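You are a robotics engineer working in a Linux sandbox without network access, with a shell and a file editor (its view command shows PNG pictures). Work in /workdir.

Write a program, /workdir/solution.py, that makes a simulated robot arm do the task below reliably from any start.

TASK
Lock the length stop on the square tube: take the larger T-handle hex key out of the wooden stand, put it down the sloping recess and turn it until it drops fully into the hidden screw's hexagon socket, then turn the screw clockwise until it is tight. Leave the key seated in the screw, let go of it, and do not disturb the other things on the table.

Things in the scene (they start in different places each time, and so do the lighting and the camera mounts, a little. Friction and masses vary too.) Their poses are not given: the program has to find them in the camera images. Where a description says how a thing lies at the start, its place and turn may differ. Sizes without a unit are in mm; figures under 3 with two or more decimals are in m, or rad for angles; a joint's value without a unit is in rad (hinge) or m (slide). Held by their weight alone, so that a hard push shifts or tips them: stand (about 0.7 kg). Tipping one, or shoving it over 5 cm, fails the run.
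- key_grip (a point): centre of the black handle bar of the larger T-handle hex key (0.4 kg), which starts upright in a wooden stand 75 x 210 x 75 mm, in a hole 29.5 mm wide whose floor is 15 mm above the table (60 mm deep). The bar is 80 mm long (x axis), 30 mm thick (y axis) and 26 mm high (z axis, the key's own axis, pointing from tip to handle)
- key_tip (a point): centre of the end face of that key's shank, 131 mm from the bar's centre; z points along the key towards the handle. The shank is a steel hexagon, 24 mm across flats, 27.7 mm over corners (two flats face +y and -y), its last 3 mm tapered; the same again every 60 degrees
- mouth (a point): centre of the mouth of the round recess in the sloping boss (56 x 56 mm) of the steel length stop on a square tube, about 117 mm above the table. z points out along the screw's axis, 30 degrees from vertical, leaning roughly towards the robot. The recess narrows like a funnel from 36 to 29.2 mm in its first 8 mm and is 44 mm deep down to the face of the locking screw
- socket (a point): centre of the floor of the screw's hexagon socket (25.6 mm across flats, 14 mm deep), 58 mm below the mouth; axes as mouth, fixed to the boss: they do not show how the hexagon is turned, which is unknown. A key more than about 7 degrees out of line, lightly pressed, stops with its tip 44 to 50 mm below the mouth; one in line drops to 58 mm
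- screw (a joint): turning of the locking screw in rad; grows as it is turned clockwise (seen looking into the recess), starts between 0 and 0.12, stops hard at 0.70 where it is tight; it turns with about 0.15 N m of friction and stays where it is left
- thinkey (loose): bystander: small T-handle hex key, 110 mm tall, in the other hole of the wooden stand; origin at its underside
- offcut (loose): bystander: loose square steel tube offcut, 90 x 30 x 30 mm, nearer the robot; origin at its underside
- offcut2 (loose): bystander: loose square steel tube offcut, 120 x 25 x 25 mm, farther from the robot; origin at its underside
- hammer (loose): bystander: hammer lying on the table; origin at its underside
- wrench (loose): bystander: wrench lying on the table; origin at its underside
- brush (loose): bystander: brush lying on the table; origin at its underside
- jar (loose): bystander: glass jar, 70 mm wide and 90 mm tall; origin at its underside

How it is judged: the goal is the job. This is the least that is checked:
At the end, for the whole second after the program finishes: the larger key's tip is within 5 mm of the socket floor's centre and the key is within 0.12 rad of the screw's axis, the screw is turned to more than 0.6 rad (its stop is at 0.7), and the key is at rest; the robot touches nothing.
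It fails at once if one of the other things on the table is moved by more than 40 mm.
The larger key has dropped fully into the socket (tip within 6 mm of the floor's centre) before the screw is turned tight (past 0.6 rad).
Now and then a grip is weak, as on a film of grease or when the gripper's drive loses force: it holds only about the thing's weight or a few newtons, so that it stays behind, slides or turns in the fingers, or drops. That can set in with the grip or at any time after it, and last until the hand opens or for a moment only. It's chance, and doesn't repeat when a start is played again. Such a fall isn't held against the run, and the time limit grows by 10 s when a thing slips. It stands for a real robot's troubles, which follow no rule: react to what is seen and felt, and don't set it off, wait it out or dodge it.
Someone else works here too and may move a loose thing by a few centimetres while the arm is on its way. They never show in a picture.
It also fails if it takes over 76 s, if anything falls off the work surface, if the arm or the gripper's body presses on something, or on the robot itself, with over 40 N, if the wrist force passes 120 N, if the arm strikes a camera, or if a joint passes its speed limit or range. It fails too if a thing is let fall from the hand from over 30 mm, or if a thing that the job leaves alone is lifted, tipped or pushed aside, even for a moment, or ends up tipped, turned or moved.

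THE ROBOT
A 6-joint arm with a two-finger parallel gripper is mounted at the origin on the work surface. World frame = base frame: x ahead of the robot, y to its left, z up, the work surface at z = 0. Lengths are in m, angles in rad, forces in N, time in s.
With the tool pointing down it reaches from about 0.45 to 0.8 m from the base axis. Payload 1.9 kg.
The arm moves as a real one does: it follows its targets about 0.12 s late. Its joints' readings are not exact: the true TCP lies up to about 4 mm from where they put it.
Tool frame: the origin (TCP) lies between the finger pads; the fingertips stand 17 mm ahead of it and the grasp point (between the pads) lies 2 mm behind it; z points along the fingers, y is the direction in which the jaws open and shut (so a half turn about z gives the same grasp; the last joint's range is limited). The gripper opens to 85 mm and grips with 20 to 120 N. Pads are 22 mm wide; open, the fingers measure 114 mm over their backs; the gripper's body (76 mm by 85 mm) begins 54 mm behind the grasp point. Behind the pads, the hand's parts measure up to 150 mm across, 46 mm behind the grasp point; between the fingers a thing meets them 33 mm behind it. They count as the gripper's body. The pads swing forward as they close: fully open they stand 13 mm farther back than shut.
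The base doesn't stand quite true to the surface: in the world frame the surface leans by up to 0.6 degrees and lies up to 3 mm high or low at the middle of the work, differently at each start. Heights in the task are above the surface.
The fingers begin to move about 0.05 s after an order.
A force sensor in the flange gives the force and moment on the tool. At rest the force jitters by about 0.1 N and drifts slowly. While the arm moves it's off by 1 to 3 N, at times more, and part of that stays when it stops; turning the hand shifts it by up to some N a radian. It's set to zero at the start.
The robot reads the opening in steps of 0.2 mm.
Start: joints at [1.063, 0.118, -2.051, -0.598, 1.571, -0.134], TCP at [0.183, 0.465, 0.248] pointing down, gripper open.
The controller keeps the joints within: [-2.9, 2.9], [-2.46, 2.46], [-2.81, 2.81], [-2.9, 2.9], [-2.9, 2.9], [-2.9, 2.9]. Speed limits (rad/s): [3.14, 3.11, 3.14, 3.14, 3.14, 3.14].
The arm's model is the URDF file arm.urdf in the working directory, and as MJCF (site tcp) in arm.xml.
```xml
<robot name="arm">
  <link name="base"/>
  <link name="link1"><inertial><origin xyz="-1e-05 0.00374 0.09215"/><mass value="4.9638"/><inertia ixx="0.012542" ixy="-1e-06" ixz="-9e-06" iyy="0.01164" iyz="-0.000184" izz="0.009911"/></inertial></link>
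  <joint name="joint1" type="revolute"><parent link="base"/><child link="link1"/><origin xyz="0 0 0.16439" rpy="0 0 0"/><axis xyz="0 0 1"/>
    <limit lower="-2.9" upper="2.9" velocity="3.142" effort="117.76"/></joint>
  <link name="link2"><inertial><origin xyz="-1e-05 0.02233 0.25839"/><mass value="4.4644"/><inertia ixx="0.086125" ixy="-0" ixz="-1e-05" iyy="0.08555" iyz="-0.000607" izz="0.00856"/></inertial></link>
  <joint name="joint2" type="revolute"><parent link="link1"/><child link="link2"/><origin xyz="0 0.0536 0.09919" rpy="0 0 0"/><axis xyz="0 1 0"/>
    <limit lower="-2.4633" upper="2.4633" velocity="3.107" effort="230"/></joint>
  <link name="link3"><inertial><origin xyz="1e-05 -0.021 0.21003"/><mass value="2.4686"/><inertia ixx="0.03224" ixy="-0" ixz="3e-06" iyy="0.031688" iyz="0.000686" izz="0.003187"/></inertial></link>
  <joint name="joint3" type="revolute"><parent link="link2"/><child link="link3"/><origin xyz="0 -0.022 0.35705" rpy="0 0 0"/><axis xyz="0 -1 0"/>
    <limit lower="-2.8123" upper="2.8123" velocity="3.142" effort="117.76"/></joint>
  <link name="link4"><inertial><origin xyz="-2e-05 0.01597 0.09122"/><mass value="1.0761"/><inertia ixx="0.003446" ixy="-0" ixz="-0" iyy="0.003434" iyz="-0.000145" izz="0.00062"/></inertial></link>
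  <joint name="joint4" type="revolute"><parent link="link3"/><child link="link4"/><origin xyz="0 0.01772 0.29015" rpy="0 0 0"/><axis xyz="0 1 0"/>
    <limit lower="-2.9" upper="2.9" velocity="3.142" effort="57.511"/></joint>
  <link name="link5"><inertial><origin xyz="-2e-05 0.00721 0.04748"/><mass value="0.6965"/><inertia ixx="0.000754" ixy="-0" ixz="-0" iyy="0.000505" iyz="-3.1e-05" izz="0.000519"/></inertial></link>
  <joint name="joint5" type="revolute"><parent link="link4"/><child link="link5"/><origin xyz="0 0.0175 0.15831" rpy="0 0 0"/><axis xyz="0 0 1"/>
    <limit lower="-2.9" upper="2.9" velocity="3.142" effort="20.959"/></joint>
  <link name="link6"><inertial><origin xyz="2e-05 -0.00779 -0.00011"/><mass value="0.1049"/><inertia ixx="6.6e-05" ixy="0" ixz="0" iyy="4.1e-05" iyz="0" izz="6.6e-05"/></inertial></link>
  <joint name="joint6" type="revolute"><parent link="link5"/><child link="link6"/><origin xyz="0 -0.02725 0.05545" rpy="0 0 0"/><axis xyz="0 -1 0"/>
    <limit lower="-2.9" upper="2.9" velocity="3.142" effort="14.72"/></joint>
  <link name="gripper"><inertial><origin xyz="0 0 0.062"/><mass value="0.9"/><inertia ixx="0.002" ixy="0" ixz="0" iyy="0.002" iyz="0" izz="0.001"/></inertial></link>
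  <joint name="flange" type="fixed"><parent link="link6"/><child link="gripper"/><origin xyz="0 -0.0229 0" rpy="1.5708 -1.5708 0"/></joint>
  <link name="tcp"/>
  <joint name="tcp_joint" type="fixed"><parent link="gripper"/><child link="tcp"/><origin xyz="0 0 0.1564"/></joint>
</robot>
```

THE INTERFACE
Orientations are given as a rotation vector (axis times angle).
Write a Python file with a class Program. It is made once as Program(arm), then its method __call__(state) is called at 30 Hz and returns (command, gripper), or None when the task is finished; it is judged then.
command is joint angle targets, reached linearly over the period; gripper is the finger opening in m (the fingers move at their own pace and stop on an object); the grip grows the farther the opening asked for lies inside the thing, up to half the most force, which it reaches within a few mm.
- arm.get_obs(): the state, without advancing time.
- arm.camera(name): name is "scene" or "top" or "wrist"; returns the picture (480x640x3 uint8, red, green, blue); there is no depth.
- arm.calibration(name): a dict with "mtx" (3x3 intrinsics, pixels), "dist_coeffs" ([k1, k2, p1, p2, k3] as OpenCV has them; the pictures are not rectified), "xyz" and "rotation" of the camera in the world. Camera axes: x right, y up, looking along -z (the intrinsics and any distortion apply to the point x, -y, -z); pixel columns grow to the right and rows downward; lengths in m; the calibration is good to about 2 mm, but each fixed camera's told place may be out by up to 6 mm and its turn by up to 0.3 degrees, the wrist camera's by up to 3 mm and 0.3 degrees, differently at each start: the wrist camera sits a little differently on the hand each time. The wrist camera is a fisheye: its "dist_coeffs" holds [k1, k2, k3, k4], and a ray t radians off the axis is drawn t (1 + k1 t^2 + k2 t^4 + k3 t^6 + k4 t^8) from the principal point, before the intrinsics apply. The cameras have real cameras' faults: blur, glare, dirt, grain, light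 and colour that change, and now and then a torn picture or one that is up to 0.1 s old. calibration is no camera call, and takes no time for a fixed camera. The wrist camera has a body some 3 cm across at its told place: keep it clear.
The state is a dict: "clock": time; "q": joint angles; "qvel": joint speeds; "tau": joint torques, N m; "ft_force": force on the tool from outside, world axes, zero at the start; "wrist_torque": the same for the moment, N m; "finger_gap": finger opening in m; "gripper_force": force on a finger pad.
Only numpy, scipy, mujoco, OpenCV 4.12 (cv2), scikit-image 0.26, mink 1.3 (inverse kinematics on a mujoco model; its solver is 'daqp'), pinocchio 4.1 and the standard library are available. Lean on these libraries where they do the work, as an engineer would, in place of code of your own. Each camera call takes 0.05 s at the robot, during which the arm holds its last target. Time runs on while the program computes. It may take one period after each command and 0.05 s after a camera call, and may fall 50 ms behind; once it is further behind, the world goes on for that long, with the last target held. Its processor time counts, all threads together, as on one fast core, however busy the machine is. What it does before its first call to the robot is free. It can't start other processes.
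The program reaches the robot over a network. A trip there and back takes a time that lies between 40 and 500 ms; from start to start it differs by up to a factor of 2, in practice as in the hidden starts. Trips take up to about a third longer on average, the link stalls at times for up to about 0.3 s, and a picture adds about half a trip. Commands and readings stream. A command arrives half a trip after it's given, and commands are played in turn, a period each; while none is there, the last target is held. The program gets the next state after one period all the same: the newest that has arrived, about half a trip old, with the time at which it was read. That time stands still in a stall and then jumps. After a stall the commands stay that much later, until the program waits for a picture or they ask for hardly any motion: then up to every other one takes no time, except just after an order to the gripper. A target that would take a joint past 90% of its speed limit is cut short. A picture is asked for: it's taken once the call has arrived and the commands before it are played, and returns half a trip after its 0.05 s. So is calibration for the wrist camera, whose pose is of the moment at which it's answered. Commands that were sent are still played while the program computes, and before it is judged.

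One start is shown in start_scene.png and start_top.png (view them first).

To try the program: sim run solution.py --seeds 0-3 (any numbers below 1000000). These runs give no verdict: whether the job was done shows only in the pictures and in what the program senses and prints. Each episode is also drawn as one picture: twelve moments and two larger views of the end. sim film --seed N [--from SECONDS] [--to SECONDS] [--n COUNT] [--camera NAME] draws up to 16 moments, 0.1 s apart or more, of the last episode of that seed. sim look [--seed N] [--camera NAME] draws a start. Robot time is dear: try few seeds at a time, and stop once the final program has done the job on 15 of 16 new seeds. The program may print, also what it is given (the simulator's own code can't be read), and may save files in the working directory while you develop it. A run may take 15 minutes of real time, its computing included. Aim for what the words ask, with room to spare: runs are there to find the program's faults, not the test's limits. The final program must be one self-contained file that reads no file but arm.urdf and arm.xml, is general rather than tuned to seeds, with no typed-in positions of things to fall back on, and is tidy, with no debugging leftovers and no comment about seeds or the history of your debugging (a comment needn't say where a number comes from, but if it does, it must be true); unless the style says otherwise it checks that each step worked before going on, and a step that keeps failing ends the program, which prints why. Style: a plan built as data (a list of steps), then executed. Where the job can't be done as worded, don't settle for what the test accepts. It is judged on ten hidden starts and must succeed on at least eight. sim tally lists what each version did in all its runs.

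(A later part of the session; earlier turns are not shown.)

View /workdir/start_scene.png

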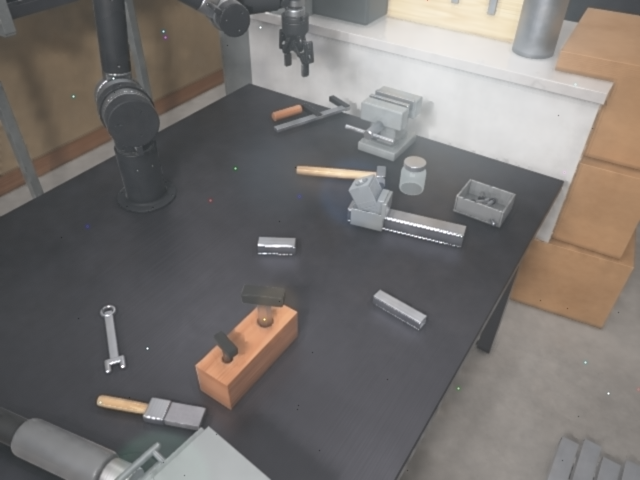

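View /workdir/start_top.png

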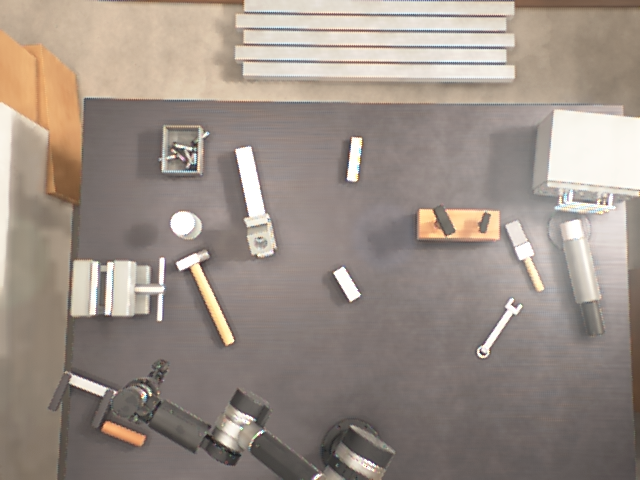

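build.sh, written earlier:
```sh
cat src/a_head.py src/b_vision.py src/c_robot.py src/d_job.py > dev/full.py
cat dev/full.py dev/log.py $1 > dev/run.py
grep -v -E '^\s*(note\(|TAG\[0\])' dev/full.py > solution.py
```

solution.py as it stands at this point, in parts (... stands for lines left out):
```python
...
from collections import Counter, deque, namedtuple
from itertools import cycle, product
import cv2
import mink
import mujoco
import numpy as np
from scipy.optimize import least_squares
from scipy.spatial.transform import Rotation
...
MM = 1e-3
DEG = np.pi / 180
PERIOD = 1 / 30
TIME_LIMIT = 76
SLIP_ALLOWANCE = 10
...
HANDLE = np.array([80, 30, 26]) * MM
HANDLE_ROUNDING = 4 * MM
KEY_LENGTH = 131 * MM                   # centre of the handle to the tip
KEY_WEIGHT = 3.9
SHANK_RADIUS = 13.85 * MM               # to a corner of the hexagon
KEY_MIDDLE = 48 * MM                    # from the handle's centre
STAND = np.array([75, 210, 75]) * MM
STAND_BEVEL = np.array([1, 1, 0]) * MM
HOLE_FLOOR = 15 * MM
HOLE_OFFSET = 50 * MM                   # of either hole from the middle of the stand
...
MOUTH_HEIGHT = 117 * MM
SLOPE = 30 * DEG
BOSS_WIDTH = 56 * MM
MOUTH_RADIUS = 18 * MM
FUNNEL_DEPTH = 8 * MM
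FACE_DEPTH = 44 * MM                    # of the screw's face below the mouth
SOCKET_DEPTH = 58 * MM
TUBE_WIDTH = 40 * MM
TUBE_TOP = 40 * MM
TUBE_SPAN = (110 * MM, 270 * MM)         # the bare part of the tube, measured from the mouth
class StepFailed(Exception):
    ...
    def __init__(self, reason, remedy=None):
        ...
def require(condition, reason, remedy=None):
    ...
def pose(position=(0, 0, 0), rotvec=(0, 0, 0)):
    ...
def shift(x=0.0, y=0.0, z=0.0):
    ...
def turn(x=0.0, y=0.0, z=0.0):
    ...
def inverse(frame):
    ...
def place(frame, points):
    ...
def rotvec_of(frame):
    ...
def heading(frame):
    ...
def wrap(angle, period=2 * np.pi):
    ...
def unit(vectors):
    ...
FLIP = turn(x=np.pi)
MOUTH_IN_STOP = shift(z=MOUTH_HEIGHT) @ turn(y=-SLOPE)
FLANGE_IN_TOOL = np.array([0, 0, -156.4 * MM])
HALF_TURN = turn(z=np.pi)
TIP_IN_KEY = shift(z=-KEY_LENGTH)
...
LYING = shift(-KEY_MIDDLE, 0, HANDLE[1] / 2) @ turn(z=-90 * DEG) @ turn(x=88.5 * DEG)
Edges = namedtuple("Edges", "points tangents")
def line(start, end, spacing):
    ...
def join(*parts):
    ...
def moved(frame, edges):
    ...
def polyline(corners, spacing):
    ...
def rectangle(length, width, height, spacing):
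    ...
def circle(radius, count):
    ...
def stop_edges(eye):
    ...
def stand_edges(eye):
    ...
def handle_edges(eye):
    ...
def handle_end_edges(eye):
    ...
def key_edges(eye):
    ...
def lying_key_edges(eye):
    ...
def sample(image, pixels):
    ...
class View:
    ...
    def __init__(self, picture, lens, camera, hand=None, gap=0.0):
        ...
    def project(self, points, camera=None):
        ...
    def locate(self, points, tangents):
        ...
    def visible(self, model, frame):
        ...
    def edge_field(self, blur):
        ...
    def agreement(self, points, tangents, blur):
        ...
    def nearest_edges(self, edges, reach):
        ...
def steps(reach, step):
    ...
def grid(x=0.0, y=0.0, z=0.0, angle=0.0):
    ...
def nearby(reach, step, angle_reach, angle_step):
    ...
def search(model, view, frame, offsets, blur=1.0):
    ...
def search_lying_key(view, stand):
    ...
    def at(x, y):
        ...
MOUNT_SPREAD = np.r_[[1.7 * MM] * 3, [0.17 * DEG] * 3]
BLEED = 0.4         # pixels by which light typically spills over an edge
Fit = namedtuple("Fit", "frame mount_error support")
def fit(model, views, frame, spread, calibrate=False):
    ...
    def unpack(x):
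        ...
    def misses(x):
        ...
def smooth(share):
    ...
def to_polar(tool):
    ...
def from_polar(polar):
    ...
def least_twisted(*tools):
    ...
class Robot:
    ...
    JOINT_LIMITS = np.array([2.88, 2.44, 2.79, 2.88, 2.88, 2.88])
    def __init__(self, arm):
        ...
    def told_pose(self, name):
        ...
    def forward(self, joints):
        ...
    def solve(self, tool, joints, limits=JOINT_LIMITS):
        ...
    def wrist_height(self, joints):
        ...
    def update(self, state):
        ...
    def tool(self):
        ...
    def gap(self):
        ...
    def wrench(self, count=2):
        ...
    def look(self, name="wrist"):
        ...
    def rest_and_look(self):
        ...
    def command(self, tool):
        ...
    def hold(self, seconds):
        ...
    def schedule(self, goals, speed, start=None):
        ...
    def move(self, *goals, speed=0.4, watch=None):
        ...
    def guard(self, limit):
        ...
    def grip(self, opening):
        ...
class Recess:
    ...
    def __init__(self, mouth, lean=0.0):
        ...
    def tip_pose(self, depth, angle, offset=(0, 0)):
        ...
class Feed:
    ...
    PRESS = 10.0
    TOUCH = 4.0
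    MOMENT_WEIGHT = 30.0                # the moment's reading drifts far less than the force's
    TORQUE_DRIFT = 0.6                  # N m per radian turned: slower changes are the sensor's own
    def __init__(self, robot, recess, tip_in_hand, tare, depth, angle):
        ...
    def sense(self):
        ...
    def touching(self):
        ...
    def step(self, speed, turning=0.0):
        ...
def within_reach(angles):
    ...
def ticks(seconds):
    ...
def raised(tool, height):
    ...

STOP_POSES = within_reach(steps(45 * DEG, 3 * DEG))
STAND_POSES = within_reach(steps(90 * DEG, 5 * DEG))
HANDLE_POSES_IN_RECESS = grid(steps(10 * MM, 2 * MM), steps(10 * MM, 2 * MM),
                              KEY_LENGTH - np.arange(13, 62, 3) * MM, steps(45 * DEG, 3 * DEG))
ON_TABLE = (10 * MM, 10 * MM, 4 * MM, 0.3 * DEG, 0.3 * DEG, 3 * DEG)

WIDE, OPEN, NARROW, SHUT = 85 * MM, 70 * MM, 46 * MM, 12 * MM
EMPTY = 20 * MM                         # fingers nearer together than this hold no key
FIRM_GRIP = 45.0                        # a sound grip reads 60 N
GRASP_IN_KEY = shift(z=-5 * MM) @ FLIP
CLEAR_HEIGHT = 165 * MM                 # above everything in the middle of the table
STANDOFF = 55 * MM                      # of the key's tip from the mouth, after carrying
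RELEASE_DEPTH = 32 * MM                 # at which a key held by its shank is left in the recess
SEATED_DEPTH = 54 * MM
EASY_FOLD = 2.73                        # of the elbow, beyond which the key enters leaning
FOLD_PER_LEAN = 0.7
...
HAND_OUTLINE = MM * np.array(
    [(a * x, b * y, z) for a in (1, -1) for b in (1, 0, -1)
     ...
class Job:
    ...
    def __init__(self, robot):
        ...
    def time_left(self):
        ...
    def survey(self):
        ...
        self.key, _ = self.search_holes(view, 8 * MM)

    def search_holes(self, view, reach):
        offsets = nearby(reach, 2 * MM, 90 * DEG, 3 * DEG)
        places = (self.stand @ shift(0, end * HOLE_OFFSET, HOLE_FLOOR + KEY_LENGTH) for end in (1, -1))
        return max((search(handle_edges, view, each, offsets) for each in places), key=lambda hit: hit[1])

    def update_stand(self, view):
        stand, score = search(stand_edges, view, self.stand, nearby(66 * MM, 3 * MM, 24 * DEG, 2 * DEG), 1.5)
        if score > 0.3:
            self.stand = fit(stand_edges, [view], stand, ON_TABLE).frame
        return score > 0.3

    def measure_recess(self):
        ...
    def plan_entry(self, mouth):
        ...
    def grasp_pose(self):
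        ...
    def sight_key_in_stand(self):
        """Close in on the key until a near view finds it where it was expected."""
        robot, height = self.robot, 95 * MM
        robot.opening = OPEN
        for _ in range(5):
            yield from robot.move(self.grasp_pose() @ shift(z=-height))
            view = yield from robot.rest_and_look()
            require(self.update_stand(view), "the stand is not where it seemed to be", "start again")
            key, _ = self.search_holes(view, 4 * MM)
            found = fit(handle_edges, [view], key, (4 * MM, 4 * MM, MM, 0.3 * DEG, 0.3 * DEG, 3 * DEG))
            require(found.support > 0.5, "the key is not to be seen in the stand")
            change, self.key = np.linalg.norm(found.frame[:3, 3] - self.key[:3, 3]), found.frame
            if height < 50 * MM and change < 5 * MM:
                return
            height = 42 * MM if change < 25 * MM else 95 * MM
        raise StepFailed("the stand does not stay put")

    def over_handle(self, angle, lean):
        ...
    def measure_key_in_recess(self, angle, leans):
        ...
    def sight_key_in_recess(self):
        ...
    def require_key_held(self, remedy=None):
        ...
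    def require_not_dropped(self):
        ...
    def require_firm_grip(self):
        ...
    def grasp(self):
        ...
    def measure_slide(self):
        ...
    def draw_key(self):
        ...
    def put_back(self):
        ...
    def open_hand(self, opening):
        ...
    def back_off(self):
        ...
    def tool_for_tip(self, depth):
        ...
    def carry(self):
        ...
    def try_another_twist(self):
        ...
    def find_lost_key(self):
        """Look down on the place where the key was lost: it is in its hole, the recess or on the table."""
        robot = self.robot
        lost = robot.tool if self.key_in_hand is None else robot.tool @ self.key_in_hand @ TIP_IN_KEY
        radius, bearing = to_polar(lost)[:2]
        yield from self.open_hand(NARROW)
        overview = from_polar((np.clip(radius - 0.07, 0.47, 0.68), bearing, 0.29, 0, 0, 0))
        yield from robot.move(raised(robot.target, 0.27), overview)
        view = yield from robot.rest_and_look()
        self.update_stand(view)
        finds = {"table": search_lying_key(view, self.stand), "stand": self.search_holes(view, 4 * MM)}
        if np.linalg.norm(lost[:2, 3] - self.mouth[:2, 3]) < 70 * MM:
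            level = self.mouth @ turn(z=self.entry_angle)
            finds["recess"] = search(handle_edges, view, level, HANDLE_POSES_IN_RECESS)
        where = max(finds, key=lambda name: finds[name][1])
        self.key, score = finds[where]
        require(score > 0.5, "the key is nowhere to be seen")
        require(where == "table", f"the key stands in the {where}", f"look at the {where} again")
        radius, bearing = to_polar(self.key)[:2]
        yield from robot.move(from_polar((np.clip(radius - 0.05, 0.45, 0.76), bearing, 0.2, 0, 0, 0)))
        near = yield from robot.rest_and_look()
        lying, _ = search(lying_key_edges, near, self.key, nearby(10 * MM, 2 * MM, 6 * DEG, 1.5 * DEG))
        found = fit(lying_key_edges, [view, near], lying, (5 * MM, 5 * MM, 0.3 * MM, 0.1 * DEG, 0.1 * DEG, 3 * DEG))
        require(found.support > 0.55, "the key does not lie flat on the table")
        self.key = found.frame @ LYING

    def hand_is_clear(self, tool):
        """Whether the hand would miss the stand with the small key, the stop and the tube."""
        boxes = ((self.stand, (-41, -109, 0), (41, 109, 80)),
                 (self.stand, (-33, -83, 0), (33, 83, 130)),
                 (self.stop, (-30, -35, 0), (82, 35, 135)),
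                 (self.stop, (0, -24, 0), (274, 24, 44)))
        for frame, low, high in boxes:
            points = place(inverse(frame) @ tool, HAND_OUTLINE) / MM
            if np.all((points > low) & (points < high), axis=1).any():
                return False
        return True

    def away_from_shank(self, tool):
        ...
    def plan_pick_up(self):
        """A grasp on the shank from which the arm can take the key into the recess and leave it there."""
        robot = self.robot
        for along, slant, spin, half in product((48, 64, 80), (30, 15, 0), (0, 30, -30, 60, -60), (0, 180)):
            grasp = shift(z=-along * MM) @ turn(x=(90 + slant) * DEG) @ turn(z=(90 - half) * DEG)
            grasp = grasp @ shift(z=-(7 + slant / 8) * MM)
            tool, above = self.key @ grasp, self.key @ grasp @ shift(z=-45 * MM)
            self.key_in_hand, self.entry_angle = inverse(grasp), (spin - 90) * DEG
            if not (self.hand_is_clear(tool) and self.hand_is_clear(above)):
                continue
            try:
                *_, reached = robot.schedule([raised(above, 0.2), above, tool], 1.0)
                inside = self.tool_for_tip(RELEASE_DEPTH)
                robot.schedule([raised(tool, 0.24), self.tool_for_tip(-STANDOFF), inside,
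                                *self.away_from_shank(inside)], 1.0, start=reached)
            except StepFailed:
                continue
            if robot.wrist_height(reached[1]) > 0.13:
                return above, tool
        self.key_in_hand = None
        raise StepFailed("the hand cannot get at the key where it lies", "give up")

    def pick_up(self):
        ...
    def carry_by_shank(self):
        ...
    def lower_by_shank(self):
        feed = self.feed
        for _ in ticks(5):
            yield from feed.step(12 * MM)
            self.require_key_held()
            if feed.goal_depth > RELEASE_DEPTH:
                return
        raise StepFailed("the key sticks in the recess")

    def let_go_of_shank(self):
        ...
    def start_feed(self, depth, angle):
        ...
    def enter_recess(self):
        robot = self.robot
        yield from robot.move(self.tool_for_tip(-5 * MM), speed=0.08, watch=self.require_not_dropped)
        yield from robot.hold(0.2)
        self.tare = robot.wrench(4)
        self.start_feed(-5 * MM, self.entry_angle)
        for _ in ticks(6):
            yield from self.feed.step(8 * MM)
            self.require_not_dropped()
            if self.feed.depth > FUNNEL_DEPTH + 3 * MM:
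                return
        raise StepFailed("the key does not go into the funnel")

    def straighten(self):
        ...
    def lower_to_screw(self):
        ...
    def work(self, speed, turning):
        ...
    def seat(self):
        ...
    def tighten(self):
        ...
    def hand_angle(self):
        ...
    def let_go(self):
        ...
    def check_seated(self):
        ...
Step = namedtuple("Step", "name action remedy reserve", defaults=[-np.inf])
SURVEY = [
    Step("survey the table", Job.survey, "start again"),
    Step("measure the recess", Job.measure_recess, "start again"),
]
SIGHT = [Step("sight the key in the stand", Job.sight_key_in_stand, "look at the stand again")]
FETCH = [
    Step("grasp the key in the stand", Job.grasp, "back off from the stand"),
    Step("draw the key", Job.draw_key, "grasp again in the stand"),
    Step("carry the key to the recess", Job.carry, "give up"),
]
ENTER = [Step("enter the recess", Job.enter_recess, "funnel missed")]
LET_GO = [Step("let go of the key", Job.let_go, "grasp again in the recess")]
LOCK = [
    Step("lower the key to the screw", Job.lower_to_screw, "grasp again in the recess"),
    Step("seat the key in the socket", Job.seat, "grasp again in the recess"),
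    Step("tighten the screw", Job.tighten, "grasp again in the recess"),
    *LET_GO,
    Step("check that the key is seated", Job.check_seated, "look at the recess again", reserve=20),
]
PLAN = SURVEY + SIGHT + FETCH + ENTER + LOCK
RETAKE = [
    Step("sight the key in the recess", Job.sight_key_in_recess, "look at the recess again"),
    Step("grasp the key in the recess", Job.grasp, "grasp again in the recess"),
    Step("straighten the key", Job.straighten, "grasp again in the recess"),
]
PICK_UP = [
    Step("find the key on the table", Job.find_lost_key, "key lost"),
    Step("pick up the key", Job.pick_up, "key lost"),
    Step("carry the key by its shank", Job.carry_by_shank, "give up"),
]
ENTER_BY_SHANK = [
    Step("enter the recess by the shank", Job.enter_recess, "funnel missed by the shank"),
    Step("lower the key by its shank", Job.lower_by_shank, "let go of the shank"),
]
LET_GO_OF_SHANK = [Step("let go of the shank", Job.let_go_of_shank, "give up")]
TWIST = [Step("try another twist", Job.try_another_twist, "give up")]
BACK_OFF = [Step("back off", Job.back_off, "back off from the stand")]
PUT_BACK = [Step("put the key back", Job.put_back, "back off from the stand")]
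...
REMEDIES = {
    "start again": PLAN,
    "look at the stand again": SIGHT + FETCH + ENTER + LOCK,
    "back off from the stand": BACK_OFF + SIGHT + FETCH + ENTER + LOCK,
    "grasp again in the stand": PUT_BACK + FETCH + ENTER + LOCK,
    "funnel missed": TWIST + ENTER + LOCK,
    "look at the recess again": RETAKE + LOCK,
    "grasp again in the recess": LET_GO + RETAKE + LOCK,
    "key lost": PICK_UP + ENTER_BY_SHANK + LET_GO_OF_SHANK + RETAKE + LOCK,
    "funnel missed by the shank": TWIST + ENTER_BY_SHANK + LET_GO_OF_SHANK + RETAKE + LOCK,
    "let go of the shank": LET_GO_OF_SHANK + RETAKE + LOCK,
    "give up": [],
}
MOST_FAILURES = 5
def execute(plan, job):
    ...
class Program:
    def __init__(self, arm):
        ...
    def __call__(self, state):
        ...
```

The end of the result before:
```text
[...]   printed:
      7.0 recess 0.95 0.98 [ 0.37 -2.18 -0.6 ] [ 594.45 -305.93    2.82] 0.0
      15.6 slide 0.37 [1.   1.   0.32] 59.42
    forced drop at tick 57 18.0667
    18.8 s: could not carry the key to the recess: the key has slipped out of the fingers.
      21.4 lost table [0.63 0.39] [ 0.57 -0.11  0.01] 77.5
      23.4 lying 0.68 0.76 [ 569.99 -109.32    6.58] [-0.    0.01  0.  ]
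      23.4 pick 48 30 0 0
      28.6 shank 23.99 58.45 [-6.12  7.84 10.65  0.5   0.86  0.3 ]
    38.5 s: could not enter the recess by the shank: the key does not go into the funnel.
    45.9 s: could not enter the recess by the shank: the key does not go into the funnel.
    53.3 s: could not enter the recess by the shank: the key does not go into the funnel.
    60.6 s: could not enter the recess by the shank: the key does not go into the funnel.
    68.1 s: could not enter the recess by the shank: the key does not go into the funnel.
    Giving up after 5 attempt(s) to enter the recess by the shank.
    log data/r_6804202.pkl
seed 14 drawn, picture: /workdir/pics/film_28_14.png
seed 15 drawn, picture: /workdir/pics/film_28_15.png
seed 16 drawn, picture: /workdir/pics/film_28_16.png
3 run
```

```bash
cd /workdir; sim film --seed 16 --from 28 --to 38 --n 12 --camera wrist; cp pics/part_*_16.png /tmp/ 2>/dev/null; ls -t pics | head -2; sim film --seed 16 --from 28 --to 38 --n 12 --camera scene;  ls -t pics | head -2
```

View /workdir/pics/film_28_14.png

```text
picture: /workdir/pics/part_1_16.png
part_1_16.png
film_28_16.png
picture: /workdir/pics/part_2_16.png
part_2_16.png
part_1_16.png
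```

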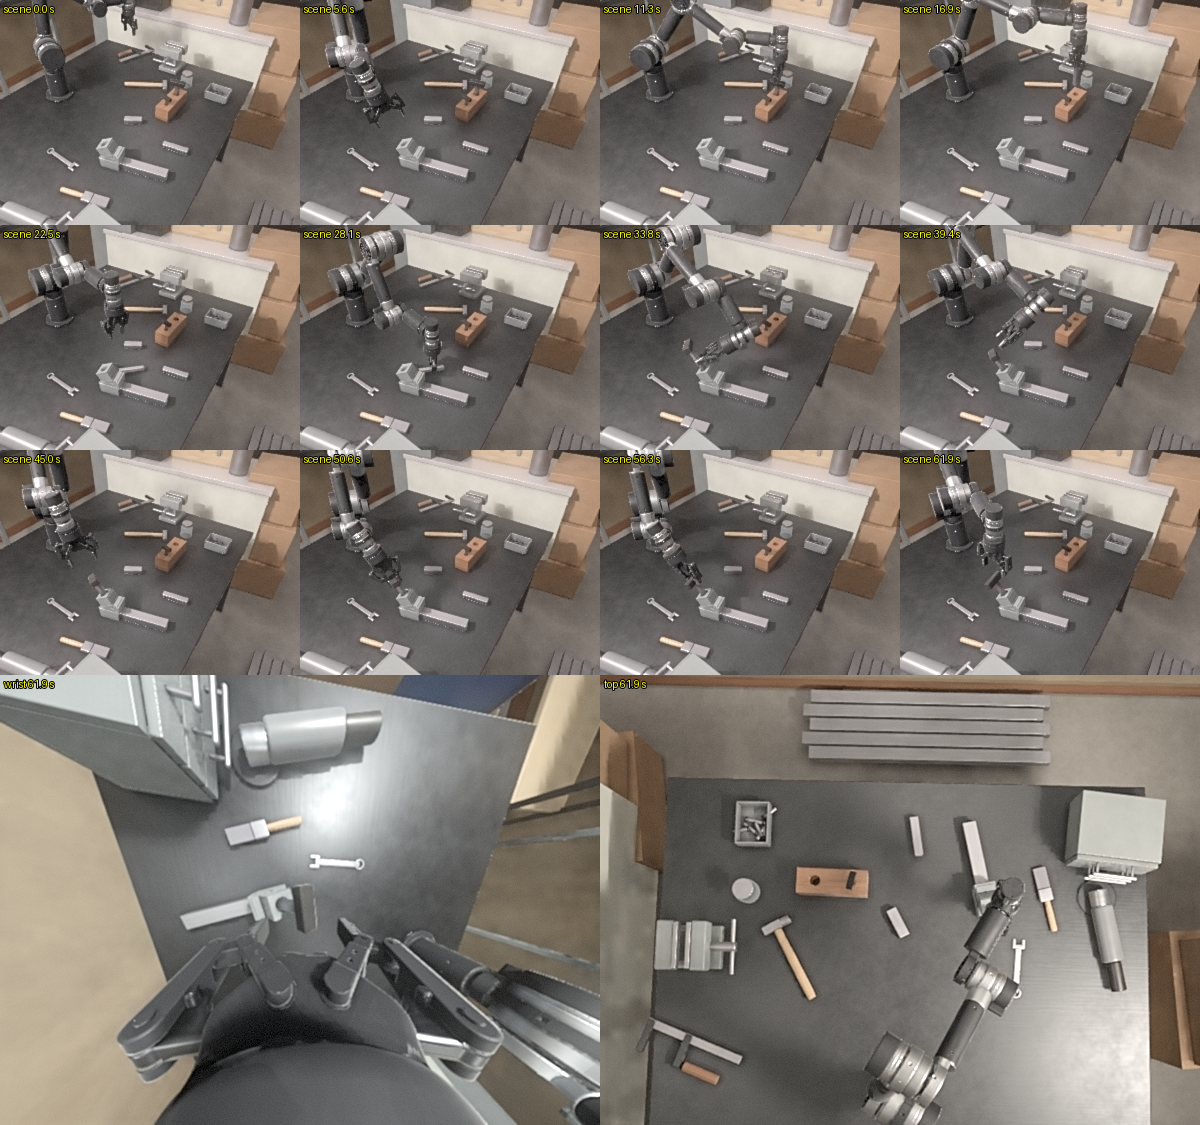

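View /workdir/pics/part_1_16.png

View /workdir/pics/part_2_16.png

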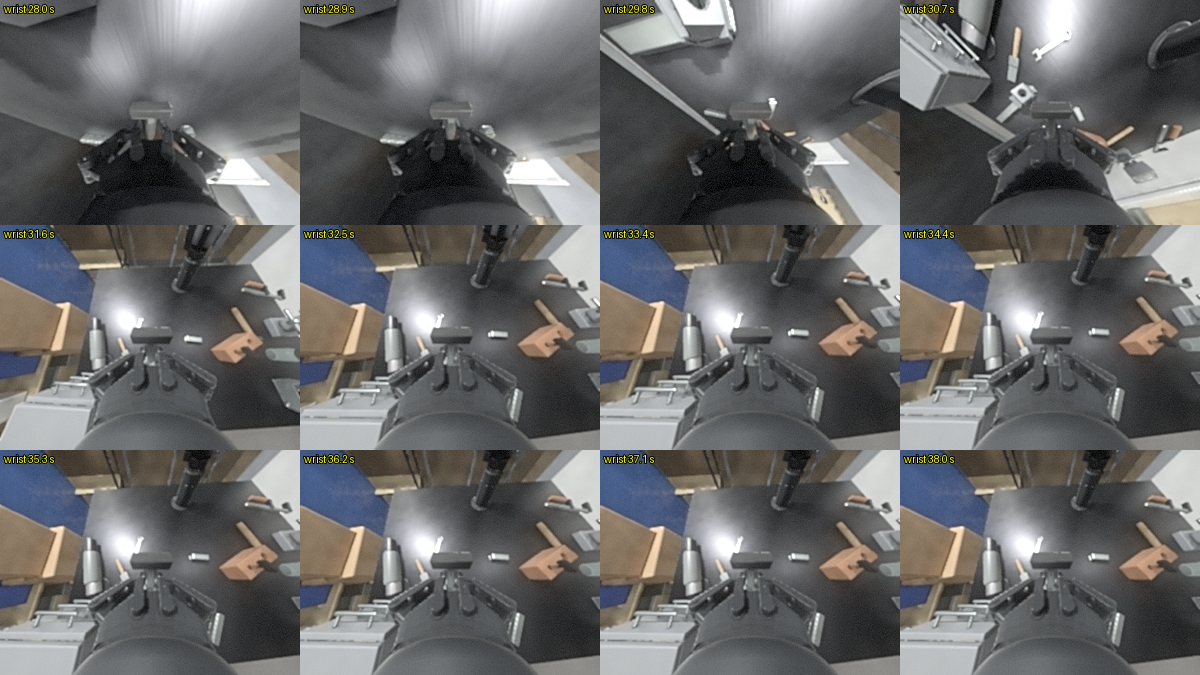

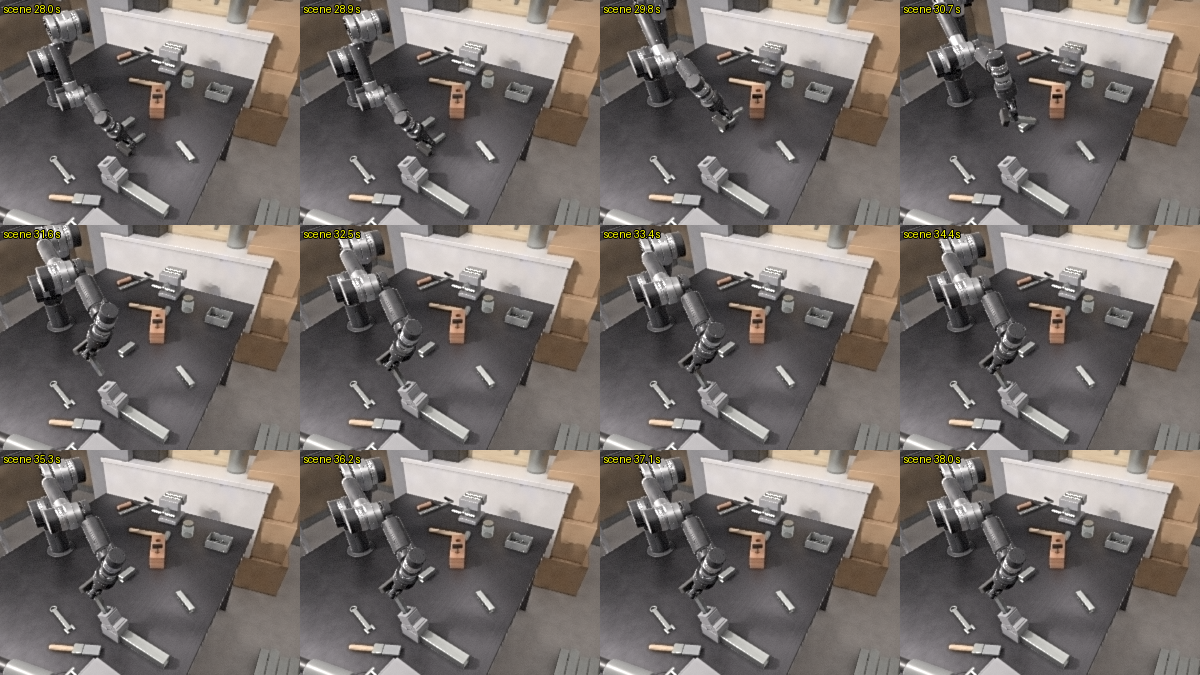

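```bash
cd /workdir; python - <<'E'
exec(open('dev/ed.py').read())
sub(D,"(48, 64, 80), (30, 15, 0),","(48, 64, 80), (15, 0, 30),")
sub(D,'''    def update_stand(self, view):''','''    def update_stand(self, view, spread=ON_TABLE):''')
sub(D,"self.stand = fit(stand_edges, [view], stand, ON_TABLE).frame","self.stand = fit(stand_edges, [view], stand, spread).frame")
sub(D,"        self.update_stand(view)\n","        self.update_stand(view, ON_KNOWN_TABLE)\n")
sub(D,"\nWIDE, OPEN","ON_KNOWN_TABLE = (5 * MM, 5 * MM, 0.2 * MM, 0.1 * DEG, 0.1 * DEG, 3 * DEG)\n\nWIDE, OPEN")
sub(D,"(5 * MM, 5 * MM, 0.3 * MM, 0.1 * DEG, 0.1 * DEG, 3 * DEG))","ON_KNOWN_TABLE)")
sub(D,"""        radius, bearing = to_polar(self.key)[:2]
""","""        self.key[2, 3] = self.table_height(self.key[:2, 3])
        radius, bearing = to_polar(self.key)[:2]
""")
sub(D,'''    def hand_is_clear''','''    def table_height(self, point):
        known = np.array([self.stop[:3, 3], self.stand[:3, 3]])
        return np.average(known[:, 2], weights=1 / np.linalg.norm(known[:, :2] - point, axis=1))

    def hand_is_clear''')
sub(D,"for _ in ticks(6):\n            yield from self.feed.step(8 * MM)","for _ in ticks(5):\n            yield from self.feed.step(8 * MM)")
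E
sh build.sh dev/drop.py; sim run dev/run.py --seeds 16-18 | grep -v -E "between|held|survey| stand [01]"
```

```text
seed 16: ran (66.45 s, 2.29 s of it while the program computed)
  peaks (forces smoothed over 0.04 s; joint_speed as a share of its limit): {'wrist_N': 23.42, 'joint_speed': 0.59}
  printed:
      7.1 recess 0.93 0.97 [ 0.33 -2.11 -0.56] [ 594.47 -305.66    2.83] 0.0
      9.4 key 0.79 1.0 [  1.25  50.84 145.94] [514.13 259.03 147.53]
      10.9 key 0.85 1.0 [  1.8   50.55 146.08] [513.81 259.12 146.59]
      15.8 slide 0.07 [1.   1.   0.36] 59.42
    forced drop at tick 60 18.3167
    19.1 s: could not carry the key to the recess: the key has slipped out of the fingers.
      21.7 lost table [0.63 0.4 ] [ 0.56 -0.15  0.  ] 69.0
      23.6 lying 0.67 0.81 [ 562.3  -147.38    2.12] [ 0.    0.01 -0.  ]
      23.6 pick 48 15 30 0
      28.9 shank 24.92 58.61 [-4.85 10.06  7.86  0.65  0.78  0.04]
      45.2 in recess 0.95 [-6.62 -0.4  82.86] -64.61
      50.8 contact 47.56 [-0.01  0.  ]
      57.2 seated 58.42 33.39 [-0.98  0.82]
      60.0 tight 40.33 58.28 0.41
      64.2 in recess 0.96 [-2.31  0.69 72.43] -67.77
    Done: the screw is tight and the key is seated.
    log data/r_6921916.pkl
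seed 17: ran (35.48 s, 3.77 s of it while the program computed)
  peaks (forces smoothed over 0.04 s; joint_speed as a share of its limit): {'wrist_N': 5.45, 'joint_speed': 0.57}
  printed:
      5.7 recess 0.88 0.92 [0.73 0.61 0.45] [554.49 106.97  -0.  ] 0.0
      8.4 key 0.75 0.86 [ -2.34  49.44 146.22] [562.85 -96.95 144.18]
      9.9 key 0.76 0.88 [  0.43  49.12 146.24] [563.51 -97.04 145.  ]
      15.0 slide 0.69 [0.88 0.88 0.6 ] 59.51
    forced drop at tick 55 17.425
      18.3 slide 13.3 [0.2  0.36 0.32] 0.0
    18.9 s: could not enter the recess: the key has slipped out of the fingers.
      21.9 lost table [0.79 0.59 0.23] [ 0.42  0.33 -0.  ] -174.5
      24.2 lying 0.76 0.4 [ 4.2008e+02  3.2557e+02 -3.3000e-01] [-0.   -0.01 -0.  ]
    24.7 s: could not find the key on the table: the key does not lie flat on the table.
      26.0 lost stand [0.42 0.45] [ 0.39  0.13 -0.  ] -3.5
    26.7 s: could not find the key on the table: the key is nowhere to be seen.
      28.3 lost stand [0.42 0.44] [ 0.39  0.13 -0.  ] -2.0
    29.0 s: could not find the key on the table: the key is nowhere to be seen.
      30.6 lost table [0.42 0.41] [ 0.39  0.13 -0.  ] -2.0
    31.2 s: could not find the key on the table: the key is nowhere to be seen.
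      32.9 lost stand [0.42 0.42] [ 0.39  0.13 -0.  ] -2.0
    33.5 s: could not find the key on the table: the key is nowhere to be seen.
    Giving up after 5 attempt(s) to find the key on the table.
    log data/r_6884414.pkl
seed 18: stopped at 76.00 s: out of time (76.0 s, 2.35 s of it while the program computed)
  peaks (forces smoothed over 0.04 s; joint_speed as a share of its limit): {'wrist_N': 16.18, 'joint_speed': 0.66}
  printed:
      6.3 recess 0.93 0.91 [-0.38 -1.79 -0.52] [ 525.72 -230.7     1.36] 0.0
      8.9 key 0.85 1.0 [  0.5   50.5  145.45] [557.31 291.85 147.89]
      10.3 key 0.88 0.99 [  0.58  50.38 146.07] [557.35 291.11 147.92]
      14.9 slide 0.45 [1.   1.   0.16] 59.39
    forced drop at tick 48 16.7917
    17.5 s: could not carry the key to the recess: the key has slipped out of the fingers.
      19.7 lost table [0.66 0.25] [0.64 0.05 0.  ] 128.0
      21.4 lying 0.71 0.83 [636.51  53.4    1.59] [-0.    0.02  0.  ]
      21.4 pick 48 15 0 180
      27.0 shank 26.04 29.23 [ 0.61 -2.78 -0.71 -0.24 -0.34  0.01]
    27.0 s: could not pick up the key: the grip is weak.
      30.3 lost table [0.62 0.3 ] [0.64 0.05 0.  ] 128.0
      31.9 lying 0.71 0.86 [635.49  52.32   1.59] [-0. -0. -0.]
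      31.9 pick 48 15 0 180
      37.6 shank 24.92 58.62 [-7.79 -3.43 15.1   0.2   1.69  0.32]
      51.2 in recess 0.93 [-9.99 -2.38 77.39] -74.56
      56.6 contact 52.57 [0. 0.]
    69.6 s: could not seat the key in the socket: the key does not drop into the socket.
      74.1 in recess 0.91 [-9.03 -2.68 80.12] -75.51
seed 16 drawn, picture: /workdir/pics/film_31_16.png
seed 17 drawn, picture: /workdir/pics/film_31_17.png
seed 18 drawn, picture: /workdir/pics/film_31_18.png
3 run
```

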